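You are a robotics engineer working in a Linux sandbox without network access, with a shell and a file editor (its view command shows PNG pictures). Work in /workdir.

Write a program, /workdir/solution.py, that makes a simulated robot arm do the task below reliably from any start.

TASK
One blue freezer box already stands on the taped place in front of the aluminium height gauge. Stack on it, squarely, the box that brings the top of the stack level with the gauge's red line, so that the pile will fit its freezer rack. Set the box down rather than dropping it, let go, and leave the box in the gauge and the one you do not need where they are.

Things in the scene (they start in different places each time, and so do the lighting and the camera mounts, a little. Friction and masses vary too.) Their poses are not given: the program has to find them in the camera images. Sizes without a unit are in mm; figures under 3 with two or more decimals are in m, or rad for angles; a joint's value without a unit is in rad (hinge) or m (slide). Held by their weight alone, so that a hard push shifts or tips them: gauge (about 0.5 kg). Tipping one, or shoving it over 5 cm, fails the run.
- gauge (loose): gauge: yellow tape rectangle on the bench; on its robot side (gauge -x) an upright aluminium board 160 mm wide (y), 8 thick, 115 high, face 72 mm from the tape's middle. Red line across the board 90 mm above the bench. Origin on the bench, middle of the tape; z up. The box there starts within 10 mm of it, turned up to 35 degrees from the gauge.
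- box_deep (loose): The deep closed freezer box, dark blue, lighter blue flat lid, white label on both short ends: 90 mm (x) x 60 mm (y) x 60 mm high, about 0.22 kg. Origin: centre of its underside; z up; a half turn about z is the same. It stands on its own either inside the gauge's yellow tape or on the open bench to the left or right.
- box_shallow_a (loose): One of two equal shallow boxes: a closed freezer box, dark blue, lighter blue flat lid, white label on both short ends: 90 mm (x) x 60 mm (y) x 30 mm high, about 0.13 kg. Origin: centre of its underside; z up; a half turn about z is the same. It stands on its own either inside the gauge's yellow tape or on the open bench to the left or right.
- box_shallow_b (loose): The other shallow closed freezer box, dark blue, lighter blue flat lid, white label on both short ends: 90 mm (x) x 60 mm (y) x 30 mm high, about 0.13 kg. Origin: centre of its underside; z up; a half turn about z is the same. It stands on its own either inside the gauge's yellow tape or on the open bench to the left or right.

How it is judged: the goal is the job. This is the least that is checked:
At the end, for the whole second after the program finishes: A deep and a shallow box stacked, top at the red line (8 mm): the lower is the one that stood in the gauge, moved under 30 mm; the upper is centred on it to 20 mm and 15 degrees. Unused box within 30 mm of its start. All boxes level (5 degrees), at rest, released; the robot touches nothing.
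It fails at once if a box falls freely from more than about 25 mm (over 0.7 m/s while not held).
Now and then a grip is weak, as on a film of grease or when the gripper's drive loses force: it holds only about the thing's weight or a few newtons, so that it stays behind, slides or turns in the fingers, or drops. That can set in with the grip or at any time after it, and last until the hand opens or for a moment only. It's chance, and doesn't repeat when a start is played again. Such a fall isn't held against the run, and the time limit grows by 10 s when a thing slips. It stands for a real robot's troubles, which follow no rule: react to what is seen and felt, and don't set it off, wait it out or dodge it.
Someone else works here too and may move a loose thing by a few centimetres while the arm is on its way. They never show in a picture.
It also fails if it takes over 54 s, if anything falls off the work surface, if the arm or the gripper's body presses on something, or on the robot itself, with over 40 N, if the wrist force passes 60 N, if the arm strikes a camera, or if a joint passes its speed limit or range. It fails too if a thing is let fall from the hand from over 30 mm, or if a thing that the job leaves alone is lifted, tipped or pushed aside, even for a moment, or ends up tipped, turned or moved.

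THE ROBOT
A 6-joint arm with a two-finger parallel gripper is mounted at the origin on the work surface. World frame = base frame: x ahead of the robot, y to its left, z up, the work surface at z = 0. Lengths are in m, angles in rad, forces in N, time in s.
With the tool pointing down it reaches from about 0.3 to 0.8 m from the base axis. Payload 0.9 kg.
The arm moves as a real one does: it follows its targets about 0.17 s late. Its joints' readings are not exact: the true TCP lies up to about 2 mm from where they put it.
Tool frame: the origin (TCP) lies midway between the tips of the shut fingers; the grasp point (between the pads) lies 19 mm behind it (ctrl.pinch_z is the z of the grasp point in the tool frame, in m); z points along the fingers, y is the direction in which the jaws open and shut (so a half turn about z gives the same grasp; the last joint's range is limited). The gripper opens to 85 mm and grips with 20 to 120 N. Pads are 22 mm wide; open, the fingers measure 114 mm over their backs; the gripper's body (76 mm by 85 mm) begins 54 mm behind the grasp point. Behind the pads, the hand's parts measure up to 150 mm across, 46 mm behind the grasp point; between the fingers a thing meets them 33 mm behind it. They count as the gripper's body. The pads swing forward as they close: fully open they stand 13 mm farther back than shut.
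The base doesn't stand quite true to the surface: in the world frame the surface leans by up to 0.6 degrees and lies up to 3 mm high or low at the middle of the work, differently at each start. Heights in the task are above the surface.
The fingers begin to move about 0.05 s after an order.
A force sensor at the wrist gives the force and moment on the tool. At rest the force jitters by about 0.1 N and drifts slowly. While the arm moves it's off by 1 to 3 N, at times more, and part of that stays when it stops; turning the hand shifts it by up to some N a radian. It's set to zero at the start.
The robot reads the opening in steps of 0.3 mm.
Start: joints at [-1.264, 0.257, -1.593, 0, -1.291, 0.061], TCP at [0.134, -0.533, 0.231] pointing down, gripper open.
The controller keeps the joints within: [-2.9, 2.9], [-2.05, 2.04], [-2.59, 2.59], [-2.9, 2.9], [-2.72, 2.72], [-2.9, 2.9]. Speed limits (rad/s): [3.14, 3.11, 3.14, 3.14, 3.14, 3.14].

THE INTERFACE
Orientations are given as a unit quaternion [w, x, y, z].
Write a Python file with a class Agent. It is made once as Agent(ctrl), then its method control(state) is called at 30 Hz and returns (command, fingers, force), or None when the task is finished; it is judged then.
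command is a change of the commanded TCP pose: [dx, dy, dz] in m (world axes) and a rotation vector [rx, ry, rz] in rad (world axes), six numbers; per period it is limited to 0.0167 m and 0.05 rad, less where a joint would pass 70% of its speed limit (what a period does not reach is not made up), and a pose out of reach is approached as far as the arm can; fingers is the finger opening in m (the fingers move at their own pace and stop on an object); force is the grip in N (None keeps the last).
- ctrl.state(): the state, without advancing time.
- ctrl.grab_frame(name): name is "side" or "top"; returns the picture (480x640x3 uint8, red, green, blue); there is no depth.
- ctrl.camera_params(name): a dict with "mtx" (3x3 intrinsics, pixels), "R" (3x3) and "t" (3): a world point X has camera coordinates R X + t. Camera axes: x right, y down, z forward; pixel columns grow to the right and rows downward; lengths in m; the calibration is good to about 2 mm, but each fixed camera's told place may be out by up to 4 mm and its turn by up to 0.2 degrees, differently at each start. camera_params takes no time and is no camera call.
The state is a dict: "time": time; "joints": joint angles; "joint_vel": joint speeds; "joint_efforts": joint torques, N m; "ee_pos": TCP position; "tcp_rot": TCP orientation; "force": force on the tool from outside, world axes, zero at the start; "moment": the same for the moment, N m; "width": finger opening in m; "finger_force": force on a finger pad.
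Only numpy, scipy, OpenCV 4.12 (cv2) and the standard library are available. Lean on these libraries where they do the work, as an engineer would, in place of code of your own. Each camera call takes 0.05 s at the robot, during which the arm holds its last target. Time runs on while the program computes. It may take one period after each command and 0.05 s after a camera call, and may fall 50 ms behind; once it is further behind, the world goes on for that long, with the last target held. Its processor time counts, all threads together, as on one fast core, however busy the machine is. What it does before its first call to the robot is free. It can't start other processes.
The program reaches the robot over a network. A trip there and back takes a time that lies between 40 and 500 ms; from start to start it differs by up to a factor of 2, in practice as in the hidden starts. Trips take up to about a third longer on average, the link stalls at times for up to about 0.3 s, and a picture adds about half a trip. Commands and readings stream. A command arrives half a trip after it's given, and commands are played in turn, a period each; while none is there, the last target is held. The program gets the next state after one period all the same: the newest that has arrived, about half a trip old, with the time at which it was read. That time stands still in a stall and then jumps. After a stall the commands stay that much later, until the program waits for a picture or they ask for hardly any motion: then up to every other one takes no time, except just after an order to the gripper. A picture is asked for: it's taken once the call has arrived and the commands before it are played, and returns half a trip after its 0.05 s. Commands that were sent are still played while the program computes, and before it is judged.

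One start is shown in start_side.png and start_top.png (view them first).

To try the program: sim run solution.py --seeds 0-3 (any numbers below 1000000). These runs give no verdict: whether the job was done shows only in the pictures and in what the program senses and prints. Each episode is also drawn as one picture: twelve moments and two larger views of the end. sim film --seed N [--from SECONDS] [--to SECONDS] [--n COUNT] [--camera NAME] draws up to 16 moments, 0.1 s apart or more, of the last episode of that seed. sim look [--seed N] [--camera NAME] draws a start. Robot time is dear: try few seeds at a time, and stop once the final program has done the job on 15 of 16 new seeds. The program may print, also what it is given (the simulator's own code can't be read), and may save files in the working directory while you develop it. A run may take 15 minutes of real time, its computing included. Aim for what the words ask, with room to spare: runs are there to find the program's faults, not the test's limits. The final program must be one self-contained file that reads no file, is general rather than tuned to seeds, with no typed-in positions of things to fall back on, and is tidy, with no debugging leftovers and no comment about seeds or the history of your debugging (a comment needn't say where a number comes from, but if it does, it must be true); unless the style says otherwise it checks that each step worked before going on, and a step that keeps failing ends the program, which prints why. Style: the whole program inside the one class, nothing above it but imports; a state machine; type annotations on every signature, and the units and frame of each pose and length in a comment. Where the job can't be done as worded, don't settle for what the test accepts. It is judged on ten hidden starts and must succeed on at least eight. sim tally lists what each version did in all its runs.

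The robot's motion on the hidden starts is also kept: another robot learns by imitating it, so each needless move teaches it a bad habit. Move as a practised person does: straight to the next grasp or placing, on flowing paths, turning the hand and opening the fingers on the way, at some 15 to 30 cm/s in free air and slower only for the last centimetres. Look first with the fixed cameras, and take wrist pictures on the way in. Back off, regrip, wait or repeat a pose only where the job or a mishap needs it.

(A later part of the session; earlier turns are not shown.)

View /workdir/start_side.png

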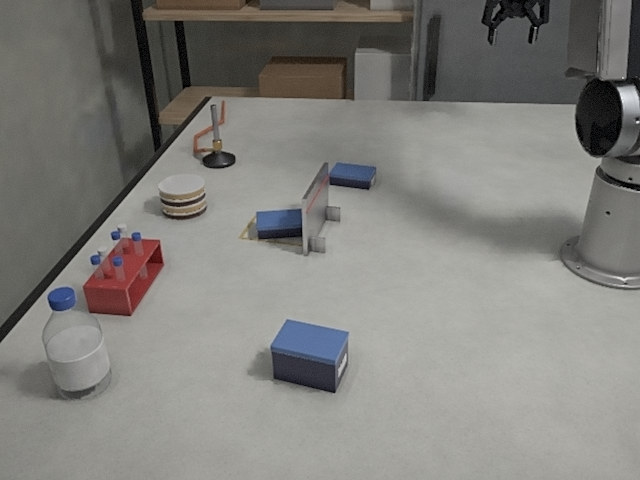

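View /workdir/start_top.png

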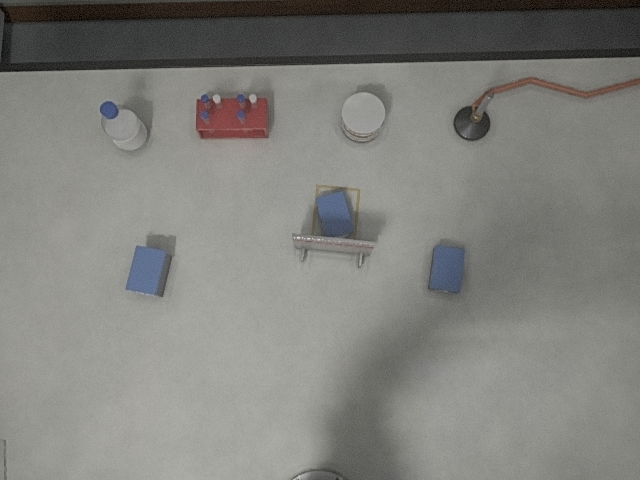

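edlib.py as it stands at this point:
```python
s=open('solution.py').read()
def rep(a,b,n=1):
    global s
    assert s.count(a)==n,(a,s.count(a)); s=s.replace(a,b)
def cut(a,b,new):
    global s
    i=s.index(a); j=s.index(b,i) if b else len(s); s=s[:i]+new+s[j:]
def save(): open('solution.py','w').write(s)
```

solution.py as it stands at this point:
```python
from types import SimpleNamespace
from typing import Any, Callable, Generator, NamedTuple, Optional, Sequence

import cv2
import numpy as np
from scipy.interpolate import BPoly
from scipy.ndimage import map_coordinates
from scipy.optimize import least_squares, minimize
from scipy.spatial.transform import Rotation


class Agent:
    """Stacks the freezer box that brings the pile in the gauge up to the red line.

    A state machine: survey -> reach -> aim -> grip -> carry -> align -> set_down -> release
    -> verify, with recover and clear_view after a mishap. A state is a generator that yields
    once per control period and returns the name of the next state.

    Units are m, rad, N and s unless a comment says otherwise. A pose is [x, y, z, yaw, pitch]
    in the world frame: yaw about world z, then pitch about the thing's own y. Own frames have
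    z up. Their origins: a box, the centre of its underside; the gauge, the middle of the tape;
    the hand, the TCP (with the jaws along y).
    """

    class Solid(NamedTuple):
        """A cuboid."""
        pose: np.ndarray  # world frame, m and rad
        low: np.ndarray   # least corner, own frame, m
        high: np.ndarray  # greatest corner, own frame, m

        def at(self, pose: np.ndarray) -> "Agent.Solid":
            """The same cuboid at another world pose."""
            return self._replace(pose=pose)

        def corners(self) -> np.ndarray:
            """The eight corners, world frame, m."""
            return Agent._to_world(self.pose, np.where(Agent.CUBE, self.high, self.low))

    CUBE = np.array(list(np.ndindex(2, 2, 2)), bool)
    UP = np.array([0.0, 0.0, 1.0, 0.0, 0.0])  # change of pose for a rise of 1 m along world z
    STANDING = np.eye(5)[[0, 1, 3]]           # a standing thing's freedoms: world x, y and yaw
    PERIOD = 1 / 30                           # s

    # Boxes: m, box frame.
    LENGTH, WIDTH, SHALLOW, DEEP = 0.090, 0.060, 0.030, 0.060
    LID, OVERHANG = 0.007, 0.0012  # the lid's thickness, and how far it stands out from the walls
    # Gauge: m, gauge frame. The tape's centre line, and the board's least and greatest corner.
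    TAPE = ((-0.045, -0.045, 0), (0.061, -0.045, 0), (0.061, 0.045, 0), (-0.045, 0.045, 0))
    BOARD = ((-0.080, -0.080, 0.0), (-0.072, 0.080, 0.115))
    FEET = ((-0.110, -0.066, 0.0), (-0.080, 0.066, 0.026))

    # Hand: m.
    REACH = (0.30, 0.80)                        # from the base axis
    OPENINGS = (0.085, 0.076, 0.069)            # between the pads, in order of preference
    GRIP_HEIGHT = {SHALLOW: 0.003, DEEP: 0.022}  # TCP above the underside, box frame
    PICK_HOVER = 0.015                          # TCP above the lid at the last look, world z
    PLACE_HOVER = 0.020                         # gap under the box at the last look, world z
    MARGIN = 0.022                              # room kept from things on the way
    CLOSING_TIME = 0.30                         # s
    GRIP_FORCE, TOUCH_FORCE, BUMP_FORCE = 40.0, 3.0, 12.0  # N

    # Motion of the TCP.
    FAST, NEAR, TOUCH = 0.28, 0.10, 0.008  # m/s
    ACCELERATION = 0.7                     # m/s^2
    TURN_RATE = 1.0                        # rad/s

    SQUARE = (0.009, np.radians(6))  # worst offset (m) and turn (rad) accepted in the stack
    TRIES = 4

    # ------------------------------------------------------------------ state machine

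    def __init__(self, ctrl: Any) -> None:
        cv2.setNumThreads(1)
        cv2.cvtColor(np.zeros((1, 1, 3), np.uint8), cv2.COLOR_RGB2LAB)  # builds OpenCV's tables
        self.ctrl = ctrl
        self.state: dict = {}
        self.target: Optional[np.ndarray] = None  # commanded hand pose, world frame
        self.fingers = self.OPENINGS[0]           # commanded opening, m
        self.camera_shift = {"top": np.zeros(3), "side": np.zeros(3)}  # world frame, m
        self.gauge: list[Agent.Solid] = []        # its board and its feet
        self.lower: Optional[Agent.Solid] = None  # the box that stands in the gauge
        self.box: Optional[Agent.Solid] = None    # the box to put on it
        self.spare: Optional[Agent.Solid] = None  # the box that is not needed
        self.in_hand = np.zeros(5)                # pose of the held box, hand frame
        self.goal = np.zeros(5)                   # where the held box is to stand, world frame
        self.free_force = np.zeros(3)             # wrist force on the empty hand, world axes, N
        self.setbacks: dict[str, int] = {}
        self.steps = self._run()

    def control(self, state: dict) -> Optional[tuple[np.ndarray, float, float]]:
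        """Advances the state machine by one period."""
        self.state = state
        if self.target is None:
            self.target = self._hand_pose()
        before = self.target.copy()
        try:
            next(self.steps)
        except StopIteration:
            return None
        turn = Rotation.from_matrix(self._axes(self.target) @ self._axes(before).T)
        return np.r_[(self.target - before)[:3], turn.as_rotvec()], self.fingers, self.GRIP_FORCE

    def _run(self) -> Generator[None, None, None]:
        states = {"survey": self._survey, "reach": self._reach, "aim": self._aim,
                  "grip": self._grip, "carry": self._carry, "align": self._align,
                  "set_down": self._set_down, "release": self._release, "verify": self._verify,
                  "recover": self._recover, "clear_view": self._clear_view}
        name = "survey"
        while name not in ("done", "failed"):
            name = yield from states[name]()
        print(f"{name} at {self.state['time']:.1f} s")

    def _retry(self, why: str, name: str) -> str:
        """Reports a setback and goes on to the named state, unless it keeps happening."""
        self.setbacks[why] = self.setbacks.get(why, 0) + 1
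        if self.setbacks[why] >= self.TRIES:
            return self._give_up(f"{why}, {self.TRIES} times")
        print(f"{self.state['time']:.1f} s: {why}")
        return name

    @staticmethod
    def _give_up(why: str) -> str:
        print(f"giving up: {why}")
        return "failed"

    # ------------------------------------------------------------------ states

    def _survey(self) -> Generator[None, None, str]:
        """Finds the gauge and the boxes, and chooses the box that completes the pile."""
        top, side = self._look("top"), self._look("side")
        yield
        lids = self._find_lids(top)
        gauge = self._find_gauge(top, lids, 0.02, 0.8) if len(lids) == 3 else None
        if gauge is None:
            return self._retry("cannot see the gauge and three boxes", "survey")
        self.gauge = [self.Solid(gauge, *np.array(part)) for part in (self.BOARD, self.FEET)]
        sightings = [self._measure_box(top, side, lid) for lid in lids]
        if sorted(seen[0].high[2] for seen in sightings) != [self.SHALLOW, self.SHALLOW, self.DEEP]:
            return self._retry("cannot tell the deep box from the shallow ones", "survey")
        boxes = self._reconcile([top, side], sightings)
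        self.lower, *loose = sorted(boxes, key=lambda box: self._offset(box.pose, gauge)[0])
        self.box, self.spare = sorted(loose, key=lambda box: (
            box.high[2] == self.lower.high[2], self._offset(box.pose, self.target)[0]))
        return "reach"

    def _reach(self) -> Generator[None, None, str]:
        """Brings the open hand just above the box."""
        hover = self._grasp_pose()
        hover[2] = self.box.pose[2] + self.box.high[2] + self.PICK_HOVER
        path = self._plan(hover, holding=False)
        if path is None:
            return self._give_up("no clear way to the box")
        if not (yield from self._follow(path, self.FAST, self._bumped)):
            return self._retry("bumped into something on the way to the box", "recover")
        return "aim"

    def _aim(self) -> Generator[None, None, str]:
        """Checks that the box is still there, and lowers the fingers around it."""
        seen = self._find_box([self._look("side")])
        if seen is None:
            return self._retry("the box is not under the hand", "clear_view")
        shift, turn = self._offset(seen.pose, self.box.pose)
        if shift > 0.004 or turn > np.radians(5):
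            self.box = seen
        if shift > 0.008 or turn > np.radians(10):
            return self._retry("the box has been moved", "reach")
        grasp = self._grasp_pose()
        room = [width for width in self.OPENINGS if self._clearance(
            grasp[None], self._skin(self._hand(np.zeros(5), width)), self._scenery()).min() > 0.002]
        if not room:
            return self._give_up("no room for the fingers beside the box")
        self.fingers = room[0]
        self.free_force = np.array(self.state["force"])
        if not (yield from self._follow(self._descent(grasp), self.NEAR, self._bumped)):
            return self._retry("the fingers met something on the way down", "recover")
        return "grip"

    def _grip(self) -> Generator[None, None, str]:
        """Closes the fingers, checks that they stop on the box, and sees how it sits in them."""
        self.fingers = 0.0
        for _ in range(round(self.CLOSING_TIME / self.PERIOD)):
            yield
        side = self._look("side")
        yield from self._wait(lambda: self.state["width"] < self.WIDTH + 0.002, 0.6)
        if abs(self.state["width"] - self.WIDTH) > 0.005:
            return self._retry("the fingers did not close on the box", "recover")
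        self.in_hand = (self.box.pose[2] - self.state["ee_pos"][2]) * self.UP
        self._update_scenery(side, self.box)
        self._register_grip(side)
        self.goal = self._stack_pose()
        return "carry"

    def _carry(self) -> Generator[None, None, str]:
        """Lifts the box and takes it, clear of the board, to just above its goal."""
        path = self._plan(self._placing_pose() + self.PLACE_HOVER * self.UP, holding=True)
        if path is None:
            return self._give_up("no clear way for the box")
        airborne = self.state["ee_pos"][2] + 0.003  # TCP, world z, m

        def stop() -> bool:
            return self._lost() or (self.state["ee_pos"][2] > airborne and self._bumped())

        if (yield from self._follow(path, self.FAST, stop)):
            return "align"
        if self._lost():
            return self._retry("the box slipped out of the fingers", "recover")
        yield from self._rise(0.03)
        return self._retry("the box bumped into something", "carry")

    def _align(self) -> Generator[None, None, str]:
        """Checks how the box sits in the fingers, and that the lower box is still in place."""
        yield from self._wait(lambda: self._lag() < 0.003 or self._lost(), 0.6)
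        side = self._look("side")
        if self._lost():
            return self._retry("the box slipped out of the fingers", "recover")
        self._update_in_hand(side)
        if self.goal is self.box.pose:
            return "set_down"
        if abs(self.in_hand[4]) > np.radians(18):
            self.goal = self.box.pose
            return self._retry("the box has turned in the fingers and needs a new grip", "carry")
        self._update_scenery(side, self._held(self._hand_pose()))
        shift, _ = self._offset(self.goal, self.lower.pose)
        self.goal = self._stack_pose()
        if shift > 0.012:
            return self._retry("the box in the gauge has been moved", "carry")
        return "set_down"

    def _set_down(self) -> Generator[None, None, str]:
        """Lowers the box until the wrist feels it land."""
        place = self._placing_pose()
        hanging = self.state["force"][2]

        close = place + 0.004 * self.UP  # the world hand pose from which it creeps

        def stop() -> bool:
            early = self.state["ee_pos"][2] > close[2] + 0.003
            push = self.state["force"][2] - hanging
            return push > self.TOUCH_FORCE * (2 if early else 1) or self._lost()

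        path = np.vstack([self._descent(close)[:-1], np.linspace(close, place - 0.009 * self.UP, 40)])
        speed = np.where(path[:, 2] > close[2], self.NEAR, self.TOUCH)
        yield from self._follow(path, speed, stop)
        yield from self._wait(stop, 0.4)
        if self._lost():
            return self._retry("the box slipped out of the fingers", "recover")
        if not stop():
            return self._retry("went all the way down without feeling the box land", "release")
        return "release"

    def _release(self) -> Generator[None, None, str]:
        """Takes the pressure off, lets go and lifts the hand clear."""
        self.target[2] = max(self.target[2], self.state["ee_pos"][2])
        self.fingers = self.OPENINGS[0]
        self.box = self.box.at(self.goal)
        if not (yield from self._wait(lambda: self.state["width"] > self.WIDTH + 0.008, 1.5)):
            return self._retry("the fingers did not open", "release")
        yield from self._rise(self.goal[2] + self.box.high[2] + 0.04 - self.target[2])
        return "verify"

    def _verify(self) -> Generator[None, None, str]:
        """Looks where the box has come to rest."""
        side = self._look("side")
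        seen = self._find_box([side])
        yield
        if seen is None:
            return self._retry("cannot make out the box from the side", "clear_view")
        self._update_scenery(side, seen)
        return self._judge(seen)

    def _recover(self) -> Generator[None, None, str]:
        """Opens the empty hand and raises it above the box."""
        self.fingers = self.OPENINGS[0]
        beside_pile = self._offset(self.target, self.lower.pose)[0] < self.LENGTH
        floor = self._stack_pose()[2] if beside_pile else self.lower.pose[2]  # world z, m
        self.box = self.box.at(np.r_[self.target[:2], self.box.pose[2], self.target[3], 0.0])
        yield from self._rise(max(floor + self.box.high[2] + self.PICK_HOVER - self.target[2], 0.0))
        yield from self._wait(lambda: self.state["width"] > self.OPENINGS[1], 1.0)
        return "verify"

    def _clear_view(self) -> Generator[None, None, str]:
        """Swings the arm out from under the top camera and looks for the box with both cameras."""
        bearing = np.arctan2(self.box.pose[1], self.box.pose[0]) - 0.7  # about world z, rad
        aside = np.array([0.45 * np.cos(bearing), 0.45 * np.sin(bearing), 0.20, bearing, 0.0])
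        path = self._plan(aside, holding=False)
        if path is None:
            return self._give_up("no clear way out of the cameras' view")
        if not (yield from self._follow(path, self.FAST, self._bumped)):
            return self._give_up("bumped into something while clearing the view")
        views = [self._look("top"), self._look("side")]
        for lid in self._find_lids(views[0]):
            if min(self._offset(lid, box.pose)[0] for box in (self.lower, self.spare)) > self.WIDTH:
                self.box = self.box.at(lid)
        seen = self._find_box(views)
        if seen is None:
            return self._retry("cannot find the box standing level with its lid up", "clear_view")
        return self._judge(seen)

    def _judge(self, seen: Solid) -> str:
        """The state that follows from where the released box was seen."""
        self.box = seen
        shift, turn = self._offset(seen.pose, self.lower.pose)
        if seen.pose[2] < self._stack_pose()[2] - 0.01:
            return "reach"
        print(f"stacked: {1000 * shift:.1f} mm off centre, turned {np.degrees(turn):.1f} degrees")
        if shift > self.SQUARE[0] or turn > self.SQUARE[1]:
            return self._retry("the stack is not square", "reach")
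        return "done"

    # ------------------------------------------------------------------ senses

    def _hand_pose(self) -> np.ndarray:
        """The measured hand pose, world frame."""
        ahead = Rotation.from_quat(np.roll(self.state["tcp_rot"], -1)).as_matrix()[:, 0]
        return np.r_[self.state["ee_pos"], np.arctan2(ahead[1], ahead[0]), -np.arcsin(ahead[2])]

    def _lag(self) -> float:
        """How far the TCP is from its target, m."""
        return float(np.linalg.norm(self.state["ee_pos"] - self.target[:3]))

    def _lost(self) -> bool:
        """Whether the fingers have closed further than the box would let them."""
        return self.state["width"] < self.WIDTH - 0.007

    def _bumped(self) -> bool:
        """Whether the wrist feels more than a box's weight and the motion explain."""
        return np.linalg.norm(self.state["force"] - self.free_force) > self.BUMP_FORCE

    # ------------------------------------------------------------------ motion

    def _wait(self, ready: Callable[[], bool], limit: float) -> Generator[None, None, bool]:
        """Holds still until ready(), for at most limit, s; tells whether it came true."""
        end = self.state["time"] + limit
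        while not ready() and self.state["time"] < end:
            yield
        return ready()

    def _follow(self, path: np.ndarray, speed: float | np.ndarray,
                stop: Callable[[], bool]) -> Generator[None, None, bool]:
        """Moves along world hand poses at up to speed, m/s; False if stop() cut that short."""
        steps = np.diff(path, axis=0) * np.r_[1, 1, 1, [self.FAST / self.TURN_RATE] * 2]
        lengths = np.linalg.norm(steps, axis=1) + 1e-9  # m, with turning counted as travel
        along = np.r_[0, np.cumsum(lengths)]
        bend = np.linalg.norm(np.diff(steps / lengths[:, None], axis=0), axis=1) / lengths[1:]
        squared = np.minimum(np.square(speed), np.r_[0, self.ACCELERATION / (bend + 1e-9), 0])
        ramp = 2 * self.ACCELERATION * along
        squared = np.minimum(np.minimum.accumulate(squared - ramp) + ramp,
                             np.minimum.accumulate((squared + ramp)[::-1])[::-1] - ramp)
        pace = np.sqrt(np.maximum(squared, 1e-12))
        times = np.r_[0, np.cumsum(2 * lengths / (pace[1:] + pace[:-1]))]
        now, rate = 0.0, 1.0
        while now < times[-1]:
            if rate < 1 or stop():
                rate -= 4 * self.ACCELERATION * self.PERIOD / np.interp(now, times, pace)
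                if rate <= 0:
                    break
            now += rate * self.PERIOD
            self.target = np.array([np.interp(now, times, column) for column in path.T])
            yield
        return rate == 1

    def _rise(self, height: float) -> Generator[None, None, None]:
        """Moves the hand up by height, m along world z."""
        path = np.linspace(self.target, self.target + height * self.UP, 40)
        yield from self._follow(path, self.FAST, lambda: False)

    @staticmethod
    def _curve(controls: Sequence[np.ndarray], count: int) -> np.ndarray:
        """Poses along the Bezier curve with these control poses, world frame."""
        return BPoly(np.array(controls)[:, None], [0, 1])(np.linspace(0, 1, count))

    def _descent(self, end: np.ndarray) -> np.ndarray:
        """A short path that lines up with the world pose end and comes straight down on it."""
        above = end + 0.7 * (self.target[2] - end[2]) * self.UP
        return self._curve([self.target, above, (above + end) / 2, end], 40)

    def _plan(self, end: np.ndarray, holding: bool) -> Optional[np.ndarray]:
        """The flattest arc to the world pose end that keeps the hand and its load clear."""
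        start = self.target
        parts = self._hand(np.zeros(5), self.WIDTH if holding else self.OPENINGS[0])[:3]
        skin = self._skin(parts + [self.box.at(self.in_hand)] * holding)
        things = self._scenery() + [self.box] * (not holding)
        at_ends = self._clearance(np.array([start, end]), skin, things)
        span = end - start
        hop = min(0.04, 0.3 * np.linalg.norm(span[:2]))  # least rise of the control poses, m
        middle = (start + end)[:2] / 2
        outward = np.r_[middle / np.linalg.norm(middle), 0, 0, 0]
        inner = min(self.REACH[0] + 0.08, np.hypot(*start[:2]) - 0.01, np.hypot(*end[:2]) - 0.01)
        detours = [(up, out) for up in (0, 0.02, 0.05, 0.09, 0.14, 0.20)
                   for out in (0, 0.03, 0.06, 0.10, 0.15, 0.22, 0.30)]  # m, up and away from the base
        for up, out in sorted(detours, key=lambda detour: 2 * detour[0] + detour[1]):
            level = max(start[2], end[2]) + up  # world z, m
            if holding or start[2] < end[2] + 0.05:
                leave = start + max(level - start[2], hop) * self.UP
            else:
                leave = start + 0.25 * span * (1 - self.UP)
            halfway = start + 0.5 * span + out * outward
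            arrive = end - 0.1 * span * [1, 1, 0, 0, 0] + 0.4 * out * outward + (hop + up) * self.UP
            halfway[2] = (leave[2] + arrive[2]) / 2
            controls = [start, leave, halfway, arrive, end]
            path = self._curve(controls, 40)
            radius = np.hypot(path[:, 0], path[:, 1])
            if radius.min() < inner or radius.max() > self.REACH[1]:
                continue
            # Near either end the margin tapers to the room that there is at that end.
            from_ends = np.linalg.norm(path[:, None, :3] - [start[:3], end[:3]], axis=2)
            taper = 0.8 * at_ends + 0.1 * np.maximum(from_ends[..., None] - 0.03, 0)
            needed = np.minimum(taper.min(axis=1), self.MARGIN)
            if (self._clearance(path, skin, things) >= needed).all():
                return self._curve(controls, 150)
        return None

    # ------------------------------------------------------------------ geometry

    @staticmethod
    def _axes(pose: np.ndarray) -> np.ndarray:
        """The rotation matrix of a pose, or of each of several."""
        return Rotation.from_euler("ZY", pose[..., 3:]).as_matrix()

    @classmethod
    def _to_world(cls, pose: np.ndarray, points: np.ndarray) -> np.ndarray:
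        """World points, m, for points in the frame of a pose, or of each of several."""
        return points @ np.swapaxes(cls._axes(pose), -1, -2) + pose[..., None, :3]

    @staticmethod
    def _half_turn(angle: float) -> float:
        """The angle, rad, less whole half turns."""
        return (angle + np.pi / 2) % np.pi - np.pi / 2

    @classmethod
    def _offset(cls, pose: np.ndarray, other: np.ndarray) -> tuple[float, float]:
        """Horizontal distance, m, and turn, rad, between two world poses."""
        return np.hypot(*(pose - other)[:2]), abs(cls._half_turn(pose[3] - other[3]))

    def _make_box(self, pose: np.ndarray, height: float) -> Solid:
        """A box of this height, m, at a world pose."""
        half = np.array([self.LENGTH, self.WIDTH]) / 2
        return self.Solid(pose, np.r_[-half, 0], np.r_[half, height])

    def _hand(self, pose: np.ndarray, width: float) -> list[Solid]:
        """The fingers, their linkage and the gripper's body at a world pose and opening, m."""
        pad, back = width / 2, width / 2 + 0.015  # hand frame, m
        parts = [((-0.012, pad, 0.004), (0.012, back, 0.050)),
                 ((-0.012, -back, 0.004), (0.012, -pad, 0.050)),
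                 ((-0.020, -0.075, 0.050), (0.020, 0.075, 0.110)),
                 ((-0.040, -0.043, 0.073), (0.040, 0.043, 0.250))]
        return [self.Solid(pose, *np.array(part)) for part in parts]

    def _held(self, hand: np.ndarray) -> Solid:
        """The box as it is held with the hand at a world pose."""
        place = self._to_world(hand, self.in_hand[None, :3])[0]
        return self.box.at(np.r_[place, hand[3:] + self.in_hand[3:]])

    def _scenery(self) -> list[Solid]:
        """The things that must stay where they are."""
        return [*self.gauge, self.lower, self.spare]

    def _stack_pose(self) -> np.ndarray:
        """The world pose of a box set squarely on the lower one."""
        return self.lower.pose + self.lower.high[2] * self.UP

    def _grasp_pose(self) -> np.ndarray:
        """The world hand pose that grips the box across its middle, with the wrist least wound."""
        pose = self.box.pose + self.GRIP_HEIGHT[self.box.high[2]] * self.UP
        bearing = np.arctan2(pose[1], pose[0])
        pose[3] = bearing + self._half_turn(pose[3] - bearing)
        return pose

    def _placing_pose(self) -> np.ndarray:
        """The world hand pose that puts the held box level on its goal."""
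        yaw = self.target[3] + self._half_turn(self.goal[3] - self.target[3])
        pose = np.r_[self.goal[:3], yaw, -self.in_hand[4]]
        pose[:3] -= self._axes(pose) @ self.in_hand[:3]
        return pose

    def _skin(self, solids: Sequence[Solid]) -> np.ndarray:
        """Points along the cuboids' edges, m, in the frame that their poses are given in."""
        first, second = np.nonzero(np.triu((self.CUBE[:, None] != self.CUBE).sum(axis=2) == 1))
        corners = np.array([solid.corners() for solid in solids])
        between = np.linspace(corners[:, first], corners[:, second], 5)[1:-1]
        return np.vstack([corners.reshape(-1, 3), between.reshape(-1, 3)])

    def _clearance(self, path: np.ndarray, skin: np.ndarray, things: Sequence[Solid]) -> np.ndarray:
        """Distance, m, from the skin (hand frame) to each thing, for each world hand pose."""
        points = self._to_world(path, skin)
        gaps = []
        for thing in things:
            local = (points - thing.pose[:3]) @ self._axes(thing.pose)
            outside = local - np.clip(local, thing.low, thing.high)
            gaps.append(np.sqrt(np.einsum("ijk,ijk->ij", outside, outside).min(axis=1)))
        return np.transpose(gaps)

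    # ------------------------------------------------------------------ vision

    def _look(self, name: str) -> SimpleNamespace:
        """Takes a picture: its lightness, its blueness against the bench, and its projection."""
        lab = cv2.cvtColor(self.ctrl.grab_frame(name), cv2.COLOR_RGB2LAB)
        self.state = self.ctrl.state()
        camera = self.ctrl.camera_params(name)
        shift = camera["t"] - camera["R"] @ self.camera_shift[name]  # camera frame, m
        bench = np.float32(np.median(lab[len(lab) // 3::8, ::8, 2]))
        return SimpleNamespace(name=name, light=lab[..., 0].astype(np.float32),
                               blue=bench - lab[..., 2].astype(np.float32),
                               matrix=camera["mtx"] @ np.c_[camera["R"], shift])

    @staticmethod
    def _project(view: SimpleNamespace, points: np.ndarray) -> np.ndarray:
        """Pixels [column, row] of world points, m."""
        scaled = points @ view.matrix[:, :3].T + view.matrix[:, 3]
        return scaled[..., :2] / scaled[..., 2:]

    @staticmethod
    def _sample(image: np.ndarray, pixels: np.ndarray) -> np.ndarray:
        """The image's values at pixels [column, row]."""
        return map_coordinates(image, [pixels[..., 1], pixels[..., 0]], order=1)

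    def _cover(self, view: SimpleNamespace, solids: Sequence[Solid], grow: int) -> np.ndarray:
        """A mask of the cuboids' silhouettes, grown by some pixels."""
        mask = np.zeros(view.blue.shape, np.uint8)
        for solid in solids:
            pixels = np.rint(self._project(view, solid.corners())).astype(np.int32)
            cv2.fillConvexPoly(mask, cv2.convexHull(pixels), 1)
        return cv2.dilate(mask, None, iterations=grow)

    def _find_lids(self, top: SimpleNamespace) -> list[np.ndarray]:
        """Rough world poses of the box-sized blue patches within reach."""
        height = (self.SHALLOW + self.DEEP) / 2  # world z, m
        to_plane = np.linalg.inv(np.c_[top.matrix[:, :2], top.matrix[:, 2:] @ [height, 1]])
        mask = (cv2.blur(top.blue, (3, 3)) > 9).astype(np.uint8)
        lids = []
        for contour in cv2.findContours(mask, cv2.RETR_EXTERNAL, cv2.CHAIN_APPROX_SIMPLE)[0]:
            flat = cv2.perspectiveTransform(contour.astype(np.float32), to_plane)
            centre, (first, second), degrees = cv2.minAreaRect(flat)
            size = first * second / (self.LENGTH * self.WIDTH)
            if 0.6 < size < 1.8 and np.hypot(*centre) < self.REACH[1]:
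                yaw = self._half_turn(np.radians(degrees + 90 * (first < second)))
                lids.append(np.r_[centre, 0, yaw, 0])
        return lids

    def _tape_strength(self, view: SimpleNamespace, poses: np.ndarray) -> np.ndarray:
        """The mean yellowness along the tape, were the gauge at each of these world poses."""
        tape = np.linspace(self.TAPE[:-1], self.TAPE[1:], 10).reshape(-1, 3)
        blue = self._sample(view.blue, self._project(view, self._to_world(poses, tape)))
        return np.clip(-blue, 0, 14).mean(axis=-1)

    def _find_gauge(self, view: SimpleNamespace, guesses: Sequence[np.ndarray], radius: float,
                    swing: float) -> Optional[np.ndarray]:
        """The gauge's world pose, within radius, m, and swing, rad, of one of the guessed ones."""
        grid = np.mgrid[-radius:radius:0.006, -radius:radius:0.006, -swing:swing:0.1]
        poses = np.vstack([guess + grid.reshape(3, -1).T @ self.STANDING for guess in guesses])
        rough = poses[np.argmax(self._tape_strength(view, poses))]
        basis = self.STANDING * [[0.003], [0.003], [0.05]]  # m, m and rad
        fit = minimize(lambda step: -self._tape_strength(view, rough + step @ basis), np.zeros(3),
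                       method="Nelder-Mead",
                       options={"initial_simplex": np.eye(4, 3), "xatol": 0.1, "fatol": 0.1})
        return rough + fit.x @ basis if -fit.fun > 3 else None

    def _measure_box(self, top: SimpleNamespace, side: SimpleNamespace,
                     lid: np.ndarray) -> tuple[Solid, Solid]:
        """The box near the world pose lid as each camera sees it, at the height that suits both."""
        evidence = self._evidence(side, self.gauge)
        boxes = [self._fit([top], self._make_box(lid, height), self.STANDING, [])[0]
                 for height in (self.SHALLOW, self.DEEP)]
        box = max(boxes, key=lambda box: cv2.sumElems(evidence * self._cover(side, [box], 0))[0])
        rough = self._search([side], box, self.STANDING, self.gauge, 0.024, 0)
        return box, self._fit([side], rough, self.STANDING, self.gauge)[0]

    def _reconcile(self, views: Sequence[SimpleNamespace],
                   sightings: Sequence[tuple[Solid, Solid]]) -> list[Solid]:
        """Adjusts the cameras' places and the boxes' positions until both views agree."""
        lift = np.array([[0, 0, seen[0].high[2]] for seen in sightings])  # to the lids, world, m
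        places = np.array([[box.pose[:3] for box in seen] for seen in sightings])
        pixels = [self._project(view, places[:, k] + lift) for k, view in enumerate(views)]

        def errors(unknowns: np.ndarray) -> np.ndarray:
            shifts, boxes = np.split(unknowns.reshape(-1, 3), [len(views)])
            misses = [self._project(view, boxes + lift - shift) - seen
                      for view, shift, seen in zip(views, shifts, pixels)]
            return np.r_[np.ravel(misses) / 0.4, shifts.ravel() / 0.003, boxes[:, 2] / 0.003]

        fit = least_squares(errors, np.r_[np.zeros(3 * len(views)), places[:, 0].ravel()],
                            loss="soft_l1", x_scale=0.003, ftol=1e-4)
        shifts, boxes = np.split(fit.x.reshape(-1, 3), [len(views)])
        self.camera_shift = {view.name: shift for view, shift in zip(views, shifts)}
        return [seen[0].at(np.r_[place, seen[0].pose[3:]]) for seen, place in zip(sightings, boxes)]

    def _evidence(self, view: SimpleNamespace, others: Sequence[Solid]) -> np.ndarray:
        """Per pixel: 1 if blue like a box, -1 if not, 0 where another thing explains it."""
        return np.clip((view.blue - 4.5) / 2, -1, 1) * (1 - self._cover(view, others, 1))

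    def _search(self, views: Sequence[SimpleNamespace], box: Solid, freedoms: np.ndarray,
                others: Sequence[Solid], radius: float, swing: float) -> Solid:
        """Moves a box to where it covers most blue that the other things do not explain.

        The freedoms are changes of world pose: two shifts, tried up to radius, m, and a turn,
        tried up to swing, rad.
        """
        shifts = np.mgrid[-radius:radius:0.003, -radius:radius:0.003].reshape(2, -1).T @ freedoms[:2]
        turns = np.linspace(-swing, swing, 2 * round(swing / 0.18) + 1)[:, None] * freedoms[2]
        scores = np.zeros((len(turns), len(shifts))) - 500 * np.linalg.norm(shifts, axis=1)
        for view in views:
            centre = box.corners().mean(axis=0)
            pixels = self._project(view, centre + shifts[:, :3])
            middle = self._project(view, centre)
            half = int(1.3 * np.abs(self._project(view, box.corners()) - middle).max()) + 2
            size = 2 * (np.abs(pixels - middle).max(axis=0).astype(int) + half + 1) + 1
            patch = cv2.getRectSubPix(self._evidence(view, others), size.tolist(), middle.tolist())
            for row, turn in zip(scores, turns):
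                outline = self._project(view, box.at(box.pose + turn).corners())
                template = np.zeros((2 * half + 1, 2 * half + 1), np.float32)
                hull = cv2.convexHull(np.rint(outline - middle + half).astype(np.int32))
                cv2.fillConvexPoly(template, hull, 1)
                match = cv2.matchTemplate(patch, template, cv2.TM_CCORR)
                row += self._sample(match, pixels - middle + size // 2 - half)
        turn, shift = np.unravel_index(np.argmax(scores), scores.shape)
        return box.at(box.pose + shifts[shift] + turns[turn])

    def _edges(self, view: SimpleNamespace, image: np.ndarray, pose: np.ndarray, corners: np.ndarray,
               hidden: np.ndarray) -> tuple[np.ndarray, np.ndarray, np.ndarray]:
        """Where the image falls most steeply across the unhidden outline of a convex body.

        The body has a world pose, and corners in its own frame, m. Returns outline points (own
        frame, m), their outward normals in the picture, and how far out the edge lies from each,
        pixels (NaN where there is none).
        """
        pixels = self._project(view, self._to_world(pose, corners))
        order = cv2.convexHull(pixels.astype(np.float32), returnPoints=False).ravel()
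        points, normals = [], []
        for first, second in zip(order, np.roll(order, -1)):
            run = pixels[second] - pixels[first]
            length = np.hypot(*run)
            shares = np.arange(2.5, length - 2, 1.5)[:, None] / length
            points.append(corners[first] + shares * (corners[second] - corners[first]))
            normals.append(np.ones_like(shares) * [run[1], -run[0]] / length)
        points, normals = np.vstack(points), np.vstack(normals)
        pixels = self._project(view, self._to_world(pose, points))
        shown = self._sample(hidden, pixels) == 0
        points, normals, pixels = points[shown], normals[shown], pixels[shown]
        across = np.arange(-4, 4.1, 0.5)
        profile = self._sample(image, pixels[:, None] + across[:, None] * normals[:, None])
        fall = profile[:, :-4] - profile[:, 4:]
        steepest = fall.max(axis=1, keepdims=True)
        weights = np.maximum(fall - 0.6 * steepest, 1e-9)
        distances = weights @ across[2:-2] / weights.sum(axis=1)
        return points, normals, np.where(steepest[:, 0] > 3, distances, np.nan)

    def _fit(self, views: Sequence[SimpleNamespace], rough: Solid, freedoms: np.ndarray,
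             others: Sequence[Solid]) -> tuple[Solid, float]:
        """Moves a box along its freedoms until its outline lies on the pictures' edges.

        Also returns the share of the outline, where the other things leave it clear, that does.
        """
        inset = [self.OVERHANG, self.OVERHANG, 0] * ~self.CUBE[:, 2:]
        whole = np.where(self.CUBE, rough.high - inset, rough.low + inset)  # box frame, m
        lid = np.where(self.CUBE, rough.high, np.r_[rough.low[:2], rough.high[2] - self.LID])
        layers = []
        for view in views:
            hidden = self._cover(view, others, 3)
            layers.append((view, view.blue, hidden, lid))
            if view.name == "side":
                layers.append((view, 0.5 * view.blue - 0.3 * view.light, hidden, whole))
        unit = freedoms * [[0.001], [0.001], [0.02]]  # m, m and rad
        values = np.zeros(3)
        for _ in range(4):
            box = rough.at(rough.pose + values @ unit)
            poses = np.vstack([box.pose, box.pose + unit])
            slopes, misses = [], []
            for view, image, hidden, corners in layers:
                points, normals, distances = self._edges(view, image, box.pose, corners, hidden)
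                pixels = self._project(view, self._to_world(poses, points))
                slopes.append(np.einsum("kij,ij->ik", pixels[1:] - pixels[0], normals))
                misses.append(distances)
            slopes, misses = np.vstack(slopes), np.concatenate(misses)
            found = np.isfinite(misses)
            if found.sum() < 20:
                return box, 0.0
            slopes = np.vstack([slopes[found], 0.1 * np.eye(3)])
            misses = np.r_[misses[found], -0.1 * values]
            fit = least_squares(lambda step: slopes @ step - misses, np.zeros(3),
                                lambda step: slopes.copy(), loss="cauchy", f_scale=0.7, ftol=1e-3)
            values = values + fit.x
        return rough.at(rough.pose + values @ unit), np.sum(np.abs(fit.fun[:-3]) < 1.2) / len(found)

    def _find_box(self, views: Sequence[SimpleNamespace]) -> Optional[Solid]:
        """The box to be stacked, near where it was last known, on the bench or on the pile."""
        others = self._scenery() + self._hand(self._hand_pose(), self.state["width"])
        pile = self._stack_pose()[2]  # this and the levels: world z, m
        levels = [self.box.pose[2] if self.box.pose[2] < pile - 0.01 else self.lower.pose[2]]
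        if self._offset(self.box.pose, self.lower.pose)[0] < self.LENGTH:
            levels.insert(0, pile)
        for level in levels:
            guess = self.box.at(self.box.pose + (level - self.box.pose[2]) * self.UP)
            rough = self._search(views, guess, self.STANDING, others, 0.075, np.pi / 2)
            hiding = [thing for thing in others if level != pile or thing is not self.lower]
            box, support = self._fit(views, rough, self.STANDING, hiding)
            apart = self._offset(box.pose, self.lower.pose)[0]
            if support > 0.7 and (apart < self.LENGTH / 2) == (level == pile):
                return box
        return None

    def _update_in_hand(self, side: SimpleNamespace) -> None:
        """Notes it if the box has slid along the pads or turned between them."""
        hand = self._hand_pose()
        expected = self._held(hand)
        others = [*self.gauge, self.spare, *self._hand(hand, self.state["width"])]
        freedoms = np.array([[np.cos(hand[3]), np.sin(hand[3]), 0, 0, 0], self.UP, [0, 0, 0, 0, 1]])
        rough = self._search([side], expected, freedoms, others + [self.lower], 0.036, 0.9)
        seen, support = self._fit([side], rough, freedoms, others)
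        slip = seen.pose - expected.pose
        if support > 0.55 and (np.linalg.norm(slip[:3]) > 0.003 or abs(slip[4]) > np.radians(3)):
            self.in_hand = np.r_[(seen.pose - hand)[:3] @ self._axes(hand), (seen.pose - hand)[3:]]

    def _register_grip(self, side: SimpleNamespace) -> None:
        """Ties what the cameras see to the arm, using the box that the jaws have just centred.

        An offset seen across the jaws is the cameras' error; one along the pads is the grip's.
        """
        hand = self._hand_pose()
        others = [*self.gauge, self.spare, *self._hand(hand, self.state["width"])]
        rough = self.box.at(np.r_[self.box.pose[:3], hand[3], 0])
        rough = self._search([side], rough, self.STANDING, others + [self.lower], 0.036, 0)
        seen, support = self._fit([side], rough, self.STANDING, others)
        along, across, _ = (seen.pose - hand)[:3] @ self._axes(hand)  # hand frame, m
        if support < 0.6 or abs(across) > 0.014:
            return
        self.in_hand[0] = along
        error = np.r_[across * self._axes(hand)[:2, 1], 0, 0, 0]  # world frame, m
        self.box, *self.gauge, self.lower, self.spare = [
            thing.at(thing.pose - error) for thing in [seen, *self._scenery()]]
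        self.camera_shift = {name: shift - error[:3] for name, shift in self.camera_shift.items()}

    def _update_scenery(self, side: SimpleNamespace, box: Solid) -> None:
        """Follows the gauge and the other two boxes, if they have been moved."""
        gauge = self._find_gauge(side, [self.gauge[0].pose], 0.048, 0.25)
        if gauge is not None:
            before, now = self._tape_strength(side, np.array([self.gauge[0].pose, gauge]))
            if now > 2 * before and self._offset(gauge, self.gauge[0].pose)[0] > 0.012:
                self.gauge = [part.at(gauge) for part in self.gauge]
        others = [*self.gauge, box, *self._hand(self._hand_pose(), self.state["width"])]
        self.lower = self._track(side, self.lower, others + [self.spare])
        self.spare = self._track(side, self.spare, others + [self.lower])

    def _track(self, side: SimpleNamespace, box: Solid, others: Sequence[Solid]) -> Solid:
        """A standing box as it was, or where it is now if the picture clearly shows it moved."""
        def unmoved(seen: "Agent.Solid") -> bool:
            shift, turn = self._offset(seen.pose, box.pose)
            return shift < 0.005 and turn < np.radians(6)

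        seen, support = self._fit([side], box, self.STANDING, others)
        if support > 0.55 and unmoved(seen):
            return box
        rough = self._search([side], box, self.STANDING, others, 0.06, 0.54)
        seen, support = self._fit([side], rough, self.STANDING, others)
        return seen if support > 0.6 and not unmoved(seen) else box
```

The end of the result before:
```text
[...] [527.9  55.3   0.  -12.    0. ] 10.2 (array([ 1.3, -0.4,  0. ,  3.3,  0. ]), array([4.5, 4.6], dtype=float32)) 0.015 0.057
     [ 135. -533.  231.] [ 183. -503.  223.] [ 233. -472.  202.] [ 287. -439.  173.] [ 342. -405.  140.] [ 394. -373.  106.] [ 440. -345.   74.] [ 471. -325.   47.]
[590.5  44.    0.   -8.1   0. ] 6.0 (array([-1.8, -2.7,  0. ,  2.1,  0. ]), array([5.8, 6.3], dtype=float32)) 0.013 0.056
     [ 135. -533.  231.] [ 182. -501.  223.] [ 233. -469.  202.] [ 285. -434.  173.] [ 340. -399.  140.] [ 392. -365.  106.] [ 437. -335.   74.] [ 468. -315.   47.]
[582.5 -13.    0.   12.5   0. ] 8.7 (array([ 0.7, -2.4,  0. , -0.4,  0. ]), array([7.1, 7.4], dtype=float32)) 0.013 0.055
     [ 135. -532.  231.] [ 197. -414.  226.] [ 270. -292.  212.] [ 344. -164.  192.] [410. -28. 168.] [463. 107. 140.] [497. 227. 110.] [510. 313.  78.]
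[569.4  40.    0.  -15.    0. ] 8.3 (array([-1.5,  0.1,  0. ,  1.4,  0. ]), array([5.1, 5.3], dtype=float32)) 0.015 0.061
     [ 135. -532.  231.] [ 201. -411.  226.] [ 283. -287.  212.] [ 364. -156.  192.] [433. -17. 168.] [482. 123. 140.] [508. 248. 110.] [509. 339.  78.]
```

```bash
cd /workdir; python3 - <<'E'
from edlib import *
rep("""            arrive = end - 0.1 * span * [1, 1, 0, 0, 0] + 0.4 * out * outward + (hop + up) * self.UP
""","""            arrive = end + (hop + up) * self.UP
            if holding:
                arrive += 0.4 * out * outward - 0.08 * span * [1, 1, 0, 0, 0]
""")
save()
E
cat solution.py dbg_tail.py > dbg.py; sim run dbg.py --seeds 1,3,4,5,6,11
```

```text
seed 1: ran (10.84 s)
  peaks (forces smoothed over 0.04 s; joint_speed as a share of its limit): {'wrist_N': 18.14, 'joint_speed': 0.15}
  printed:
    id 572685235
      0.00 survey [ 133.8 -533.2  230.7  -75.9    0.1] w 85.3 F [0. 0. 0.]
      0.47 reach [ 133.8 -533.2  230.7  -75.9    0.1] w 85.3 F [-0.  -0.  -0.1]
      3.08 aim [ 494.6 -282.5   45.2    1.1    0. ] w 85.0 F [ 0.5  0.7 -0.5]
          fit [ 494.4 -281.8    0.2    1.7    0. ] d [-0.2  0.8  0.   0.7  0. ] 1.0
      3.93 grip [ 494.6 -282.5    3.2    1.1    0. ] w 85.0 F [-0.5  1.  -1. ]
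          fit [548.   59.   -0.1  13.    0. ] d [ 53.3 341.5  -0.4  11.9   0. ] 0.99
          fit [519.3 282.1   0.7  -0.6   0. ] d [ 24.7 564.6   0.5  -1.7   0. ] 0.96
          fit [ 494.9 -276.7    0.2    1.8    0. ] d [0.3 5.8 0.  0.7 0. ] 0.97
      4.49 carry [ 494.6 -282.5    3.2    1.1    0. ] w 59.2 F [-0.7  1.1 18. ]
      6.36 align [548.6  52.5  84.4  11.8   0. ] w 59.2 F [ 0.   2.2 -1.3]
          fit [548.4  51.7  80.1  11.7   0.8] d [-0.2 -0.  -0.5  0.   0.9] 0.76
          fit [548.   51.7  -0.1  12.3   0. ] d [ -0.5   0.  -80.7   0.6   0.1] 0.95
          fit [519.4 275.8   0.7  -0.6   0. ] d [-29.2 224.1 -79.9 -12.3   0.1] 0.95
      6.92 set_down [548.6  52.5  84.4  11.8   0. ] w 59.2 F [ 0.2  1.2 -1. ]
      8.17 release [548.6  52.5  60.9  11.8   0. ] w 59.2 F [-2.5  1.4  8.7]
      9.09 verify [548.6  52.5 129.9  11.8   0. ] w 85.0 F [-0.   0.9 -0.3]
          fit [548.3  53.4  59.9  13.    0. ] d [0.  0.9 0.  1.2 0. ] 0.99
          fit [548.2  49.9  -0.1  12.5   0. ] d [ -0.   -2.6 -60.    0.7   0. ] 1.0
          fit [519.4 275.8   0.7  -0.7   0. ] d [-28.8 223.3 -59.2 -12.4   0. ] 0.95
    stacked: 0.9 mm off centre, turned 1.2 degrees
    done at 9.4 s
seed 3: ran (11.18 s)
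  peaks (forces smoothed over 0.04 s; joint_speed as a share of its limit): {'wrist_N': 16.61, 'joint_speed': 0.15}
  printed:
    id 591184948
      0.00 survey [ 133.8 -533.2  230.7  -75.9    0.1] w 85.3 F [0. 0. 0.]
      0.56 reach [ 133.8 -533.2  230.7  -75.9    0.1] w 85.3 F [ 0.  -0.2 -0.1]
      3.07 aim [ 506.8 -304.9   75.1   -6.9    0. ] w 85.0 F [-0.5 -0.6  0.4]
          fit [ 506.7 -304.1    0.1   -6.5    0. ] d [-0.1  0.9  0.   0.4  0. ] 0.84
      4.11 grip [ 506.8 -304.9   22.1   -6.9    0. ] w 85.0 F [-0.1 -0.1  0.2]
          fit [504.2 -33.8  -0.2  12.6   0. ] d [ -2.6 271.1  -0.3  19.5   0. ] 0.99
          fit [541.5 281.   -0.9  -0.    0. ] d [ 34.7 586.   -1.    6.9   0. ] 0.98
          fit [ 506.9 -309.1    0.1   -7.2    0. ] d [ 0.2 -4.1  0.  -0.3  0. ] 0.96
      4.74 carry [ 506.8 -304.9   22.1   -6.9    0. ] w 59.5 F [-0.2 -1.4  3.8]
      6.31 align [504.8 -30.2  72.9  13.8   0. ] w 59.5 F [-1.   1.3 -2.7]
          fit [504.9 -30.6  50.8  13.8   1.6] d [-0.2 -0.   0.3  0.   1.7] 0.68
          fit [504.3 -29.7  -0.2  11.8   0. ] d [ -0.8   0.8 -50.8  -2.    0.1] 0.89
          fit [541.9 284.8  -0.9  -0.    0. ] d [ 36.8 315.3 -51.5 -13.8   0.1] 0.99
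      7.10 set_down [504.8 -30.2  72.9  13.8   0. ] w 59.5 F [-0.4 -0.  -2.7]
      8.27 release [504.8 -30.2  49.9  13.8   0. ] w 59.5 F [-2.6  1.1  4. ]
      9.30 verify [504.8 -30.2 129.8  13.8   0. ] w 85.0 F [-0.5 -0.7  0.2]
          fit [505.1 -27.7  29.8  12.1   0. ] d [ 0.1  2.5  0.  -1.7  0. ] 0.96
          fit [504.5 -31.5  -0.2  12.1   0. ] d [ -0.5  -1.3 -30.   -1.8   0. ] 1.0
          fit [541.9 284.8  -0.9  -0.1   0. ] d [ 36.9 315.  -30.7 -13.9   0. ] 0.98
    stacked: 2.5 mm off centre, turned 1.7 degrees
    done at 9.7 s
seed 4: ran (32.1 s)
  peaks (forces smoothed over 0.04 s; joint_speed as a share of its limit): {'wrist_N': 48.5, 'joint_speed': 0.31}
  printed:
    id 580614291
      0.00 survey [ 133.8 -533.2  230.7  -75.9    0.1] w 85.3 F [0. 0. 0.]
      0.63 reach [ 133.8 -533.2  230.7  -75.9    0.1] w 85.3 F [ 0. -0.  0.]
      3.23 aim [ 507.  -289.9   45.    -0.9    0. ] w 85.0 F [ 1.4  0.2 -0.5]
          fit [ 508.4 -290.5   -0.     0.9    0. ] d [ 1.4 -0.5  0.   1.9  0. ] 1.0
      4.18 grip [ 507.  -289.9    3.    -0.9    0. ] w 85.0 F [ 0.9 -1.2  0. ]
          fit [594.6  -0.7  -0.6 -23.1   0. ] d [ 87.6 289.3  -0.5 -22.1   0. ] 0.99
          fit [555.4 311.9  -0.6  -3.3   0. ] d [ 48.5 601.9  -0.5  -2.4   0. ] 0.96
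          fit [ 508.6 -290.5   -0.     1.     0. ] d [ 1.6 -0.6  0.   1.9  0. ] 1.0
      5.03 carry [ 507.  -289.9    3.    -0.9    0. ] w 59.2 F [-1.4 -0.1 17.6]
      6.76 align [593.3   0.   83.5 -24.3   0. ] w 59.2 F [ 0.3  0.9 -1.8]
          fit [601.2  -3.8 105.  -24.3 -35.4] d [  6.7  -3.   24.9   0.  -35.4] 0.64
    7.5 s: the box has turned in the fingers and needs a new grip
      7.55 carry [593.3   0.   83.5 -24.3   0. ] w 59.2 F [ 0.5 -0.2 -1.3]
      9.42 align [ 489.4 -290.7    8.     1.    35.4] w 59.2 F [ 1.   0.2 -1.9]
          fit [ 501.6 -287.9   13.8    1.1   11.8] d [ -8.4  -0.2 -14.6   0.   11.7] 0.91
      10.38 set_down [ 489.4 -290.7    8.     1.    35.4] w 59.2 F [-4.7 10.5 29.4]
      12.74 release [ 497.5 -290.5   -8.5    1.    23.7] w 59.2 F [-8.2  6.4 37.5]
      13.75 verify [ 497.5 -290.5   70.     1.    23.7] w 85.0 F [ 0.1 -0.8 -0.8]
          fit [ 507.4 -291.9   -0.     2.4    0. ] d [-1.1 -1.6  0.   1.4  0. ] 1.0
          fit [594.5  -0.4  -0.6 -23.2   0. ] d [ 86.  289.9  -0.5 -24.2   0. ] 0.99
          fit [555.5 312.1  -0.6  -3.3   0. ] d [ 46.9 602.5  -0.5  -4.3   0. ] 0.96
      14.17 reach [ 497.5 -290.5   70.     1.    23.7] w 85.0 F [ 1.  -0.2  0. ]
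      14.99 aim [ 507.4 -291.9   45.     2.4    0. ] w 85.0 F [ 0.3  0.  -0. ]
          fit [ 507.4 -291.5   -0.     2.2    0. ] d [-0.1  0.4  0.  -0.2  0. ] 1.0
      15.95 grip [ 507.4 -291.9    3.     2.4    0. ] w 85.0 F [ 0.8 -0.5 -0.3]
          fit [594.5  -0.4  -0.6 -22.7   0. ] d [ 87.1 291.5  -0.5 -25.1   0. ] 0.99
          fit [555.4 312.1  -0.6  -3.4   0. ] d [ 48.  604.   -0.5  -5.7   0. ] 0.96
          fit [ 507.7 -292.    -0.     3.4    0. ] d [ 0.3 -0.1  0.   1.   0. ] 1.0
      16.68 carry [ 507.4 -291.9    3.     2.4    0. ] w 59.2 F [-0.3 -0.5  0.8]
    17.5 s: the box slipped out of the fingers
      17.51 recover [ 539.  -186.5   87.9   -7.6    0. ] w 34.2 F [0.8 0.  0.7]
      18.34 verify [ 539.  -186.5   87.9   -7.6    0. ] w 80.0 F [ 0.8 -0.4 -0. ]
          fit [ 505.6 -271.4   -0.    70.3    0. ] d [-33.4 -84.9   0.   77.9   0. ] 0.44
    18.8 s: cannot make out the box from the side
      18.75 clear_view [ 539.  -186.5   87.9   -7.6    0. ] w 85.0 F [ 0.5 -0.4  0. ]
          fit [ 505.7 -283.7    0.     1.2    0. ] d [ 4.4 -4.5  0.  -0.5  0. ] 1.0
      21.70 reach [ 230.5 -386.5  200.   -59.2    0. ] w 85.0 F [ 0.  -0.   0.2]
      23.74 aim [ 505.7 -283.7   45.     1.2    0. ] w 85.0 F [ 0.6 -0.3  0.4]
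          fit [ 507.  -284.6    0.     2.2    0. ] d [ 1.3 -1.   0.   1.   0. ] 1.0
      24.68 grip [ 505.7 -283.7    3.     1.2    0. ] w 85.0 F [ 1.1  0.3 -0.1]
          fit [594.6  -0.6  -0.6 -22.9   0. ] d [ 88.9 283.1  -0.6 -24.1   0. ] 0.99
          fit [555.4 311.9  -0.6  -3.3   0. ] d [ 49.7 595.6  -0.6  -4.4   0. ] 0.96
          fit [ 507.2 -285.5    0.     1.8    0. ] d [ 1.5 -1.8  0.   0.7  0. ] 1.0
      25.35 carry [ 505.7 -283.7    3.     1.2    0. ] w 59.2 F [-0.9  0.6 17.4]
      27.09 align [593.7   1.1  83.7 -24.3   0. ] w 59.2 F [ 0.6  0.2 -1.2]
          fit [592.7   1.   80.5 -24.3  -1.2] d [-1.8  0.8  0.3  0.  -1.2] 0.77
          fit [594.4   1.5  -0.6 -23.3   0. ] d [ -0.1   1.3 -80.8   1.    0. ] 0.86
          fit [555.4 313.4  -0.6  -3.3   0. ] d [-39.1 313.2 -80.8  21.    0. ] 0.96
      27.86 set_down [593.7   1.1  83.7 -24.3   0. ] w 59.2 F [ 0.5 -0.2 -1.3]
      29.17 release [593.7   1.1  59.7 -24.3   0. ] w 59.2 F [-0.9  0.5  2.9]
      30.16 verify [593.7   1.1 129.4 -24.3   0. ] w 85.0 F [-0.2 -0.2 -0. ]
          fit [593.6   2.9  59.4 -23.3   0. ] d [-1.   2.2  0.   1.   0. ] 0.98
          fit [594.6   0.5  -0.6 -23.8   0. ] d [  0.1  -0.2 -60.    0.5   0. ] 0.98
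          fit [555.3 313.4  -0.6  -3.3   0. ] d [-39.2 312.7 -60.   21.    0. ] 0.96
    stacked: 2.4 mm off centre, turned 1.0 degrees
    done at 30.6 s
seed 5: ran (15.51 s)
  peaks (forces smoothed over 0.04 s; joint_speed as a share of its limit): {'wrist_N': 13.52, 'joint_speed': 0.22}
  printed:
    id 603014907
      0.00 survey [ 133.8 -533.2  230.7  -75.9    0.1] w 85.3 F [0. 0. 0.]
      0.58 reach [ 133.8 -533.2  230.7  -75.9    0.1] w 85.3 F [ 0.2 -0.1 -0. ]
      4.62 aim [465.6 343.5  77.5 -20.6   0. ] w 85.0 F [ 0.9  0.7 -0.1]
          fit [465.7 343.2   2.5 -20.6   0. ] d [ 0.  -0.3  0.   0.   0. ] 1.0
      5.72 grip [465.6 343.5  24.5 -20.6   0. ] w 85.0 F [-0.2  0.2  0.3]
          fit [575.9  35.5  -0.2  -7.6   0. ] d [ 110.2 -308.    -2.7   13.     0. ] 1.0
          fit [ 507.2 -275.8   -3.5    9.4    0. ] d [  41.6 -619.2   -6.    29.9    0. ] 0.0
          fit [ 540.2 -218.8   -3.5  -21.6    0. ] d [ 33.   57.    0.  -30.9   0. ] 0.0
          fit [466.2 343.3   2.5 -20.9   0. ] d [ 0.5 -0.1  0.  -0.4  0. ] 1.0
      6.37 carry [465.6 343.5  24.5 -20.6   0. ] w 59.5 F [-0.2  0.1  3.9]
      8.19 align [576.2  36.1  72.9  -7.6   0. ] w 58.9 F [ 0.6 -0.8 -1.8]
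          fit [560.4  38.2  30.7  -7.6   2.2] d [-16.1   2.1 -19.6   0.    2.2] 0.93
          fit [576.3  34.1  -0.2  -7.4   0. ] d [ -0.2  -1.9 -50.6   0.2   0.1] 0.93
          fit [ 508.6 -275.9   -3.5   10.1    0. ] d [ -67.9 -312.   -53.8   17.7    0.1] 0.98
      8.93 set_down [576.2  36.1  72.9  -7.6   0. ] w 58.9 F [-0.2 -0.5 -1.4]
      12.69 release [590.6  34.2  67.9  -7.6  -2.2] w 58.9 F [ 1.2 -0.2  2.7]
      13.62 verify [590.6  34.2 129.8  -7.6  -2.2] w 85.0 F [-0.4 -0.  -0.9]
          fit [578.7  36.2  29.8  -7.9   0. ] d [ 2.5  0.1  0.  -0.3  0. ] 0.99
          fit [576.7  33.8  -0.2  -7.8   0. ] d [  0.4  -2.3 -30.   -0.2   0. ] 1.0
          fit [ 508.5 -275.7   -3.5   10.     0. ] d [ -67.7 -311.8  -33.2   17.6    0. ] 0.96
    stacked: 2.5 mm off centre, turned 0.3 degrees
    done at 14.0 s
seed 6: stopped at 8.83 s: the force at the wrist passed 60 N (8.83 s)
  peaks (forces smoothed over 0.04 s; joint_speed as a share of its limit): {'wrist_N': 60.06, 'joint_speed': 0.23}
  printed:
    id 308608528
      0.00 survey [ 133.8 -533.2  230.7  -75.9    0.1] w 85.3 F [0. 0. 0.]
      0.68 reach [ 133.8 -533.2  230.7  -75.9    0.1] w 85.3 F [-0.   0.  -0.1]
      4.64 aim [534.7 283.1  75.4  -8.9   0. ] w 85.0 F [-0.5  0.1  0.3]
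          fit [534.8 283.2   0.4  -9.5   0. ] d [ 0.2  0.   0.  -0.6  0. ] 0.99
      5.91 grip [534.7 283.1  22.4  -8.9   0. ] w 85.0 F [-0.9 -0.1  0.2]
          fit [558.7 -19.    0.3   7.9   0. ] d [  24.  -302.1   -0.1   16.8    0. ] 0.0
          fit [561.7 -22.    0.3  -2.4   0. ] d [  3.   -3.    0.  -10.3   0. ] 0.0
          fit [ 460.  -278.8    0.3    9.3    0. ] d [ -98.7 -259.8    0.     1.4    0. ] 1.0
          fit [535.1 283.2   0.4  -9.4   0. ] d [ 0.4  0.1  0.  -0.5  0. ] 0.98
      6.62 carry [534.7 283.1  22.4  -8.9   0. ] w 59.5 F [-1.4 -0.3  0.6]
      8.24 align [558.8 -19.2  73.3   7.9   0. ] w 55.1 F [-0.3 -0.3 -2.6]
seed 11: ran (10.52 s)
  peaks (forces smoothed over 0.04 s; joint_speed as a share of its limit): {'wrist_N': 16.88, 'joint_speed': 0.16}
  printed:
    id 373191424
      0.00 survey [ 133.8 -533.2  230.7  -75.9    0.1] w 85.3 F [0. 0. 0.]
      0.53 reach [ 133.8 -533.2  230.7  -75.9    0.1] w 85.3 F [ 0.2 -0.   0.1]
      2.86 aim [ 532.6 -324.4   75.2  -26.9    0. ] w 85.0 F [ 0.9 -0.3  0.1]
          fit [ 533.1 -324.8    0.2  -27.4    0. ] d [ 0.5 -0.4  0.  -0.5  0. ] 0.97
      3.86 grip [ 532.6 -324.4   22.2  -26.9    0. ] w 85.0 F [ 0.6  0.1 -0.1]
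          fit [509.9   5.9  -0.2   0.5   0. ] d [-22.7 330.3  -0.4  27.4   0. ] 0.89
          fit [563.2 318.5  -0.9   8.    0. ] d [ 30.6 642.9  -1.1  35.    0. ] 1.0
          fit [ 533.8 -324.5    0.2  -29.7    0. ] d [ 1.2 -0.1  0.  -2.8  0. ] 0.91
      4.46 carry [ 532.6 -324.4   22.2  -26.9    0. ] w 59.5 F [-1.6  0.3 16.9]
      6.22 align [509.4   5.1  73.1   0.3   0. ] w 59.5 F [ 0.5  0.4 -2.6]
          fit [508.1   4.4  54.    0.3   1.3] d [-1.9 -0.   3.4  0.   1.4] 0.63
          fit [509.4   5.3  -0.2   0.1   0. ] d [ -0.6   0.9 -50.8  -0.2   0.1] 0.71
          fit [562.9 317.9  -0.9   8.    0. ] d [ 52.8 313.5 -51.5   7.7   0.1] 0.97
      6.91 set_down [509.4   5.1  73.1   0.3   0. ] w 59.5 F [ 0.6  0.1 -2.1]
      7.78 release [510.8   5.1  49.5   0.3  -1.4] w 59.5 F [-0.3  0.7  2.9]
      8.74 verify [510.8   5.1 129.8   0.3  -1.4] w 85.0 F [0.1 0.5 0.1]
          fit [511.    6.1  29.8   1.6   0. ] d [1.1 1.  0.  1.3 0. ] 0.84
          fit [509.1   4.4  -0.2  -0.6   0. ] d [ -0.8  -0.8 -30.   -1.    0. ] 1.0
          fit [562.9 317.9  -0.9   7.8   0. ] d [ 53.  312.8 -30.7   7.5   0. ] 0.98
    stacked: 1.5 mm off centre, turned 1.3 degrees
    done at 9.1 s
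seed 1 drawn, picture: /workdir/pics/film_25_1.png
seed 3 drawn, picture: /workdir/pics/film_25_3.png
seed 4 drawn, picture: /workdir/pics/film_25_4.png
seed 5 drawn, picture: /workdir/pics/film_25_5.png
seed 6 drawn, picture: /workdir/pics/film_25_6.png
seed 11 drawn, picture: /workdir/pics/film_25_11.png
6 run
```

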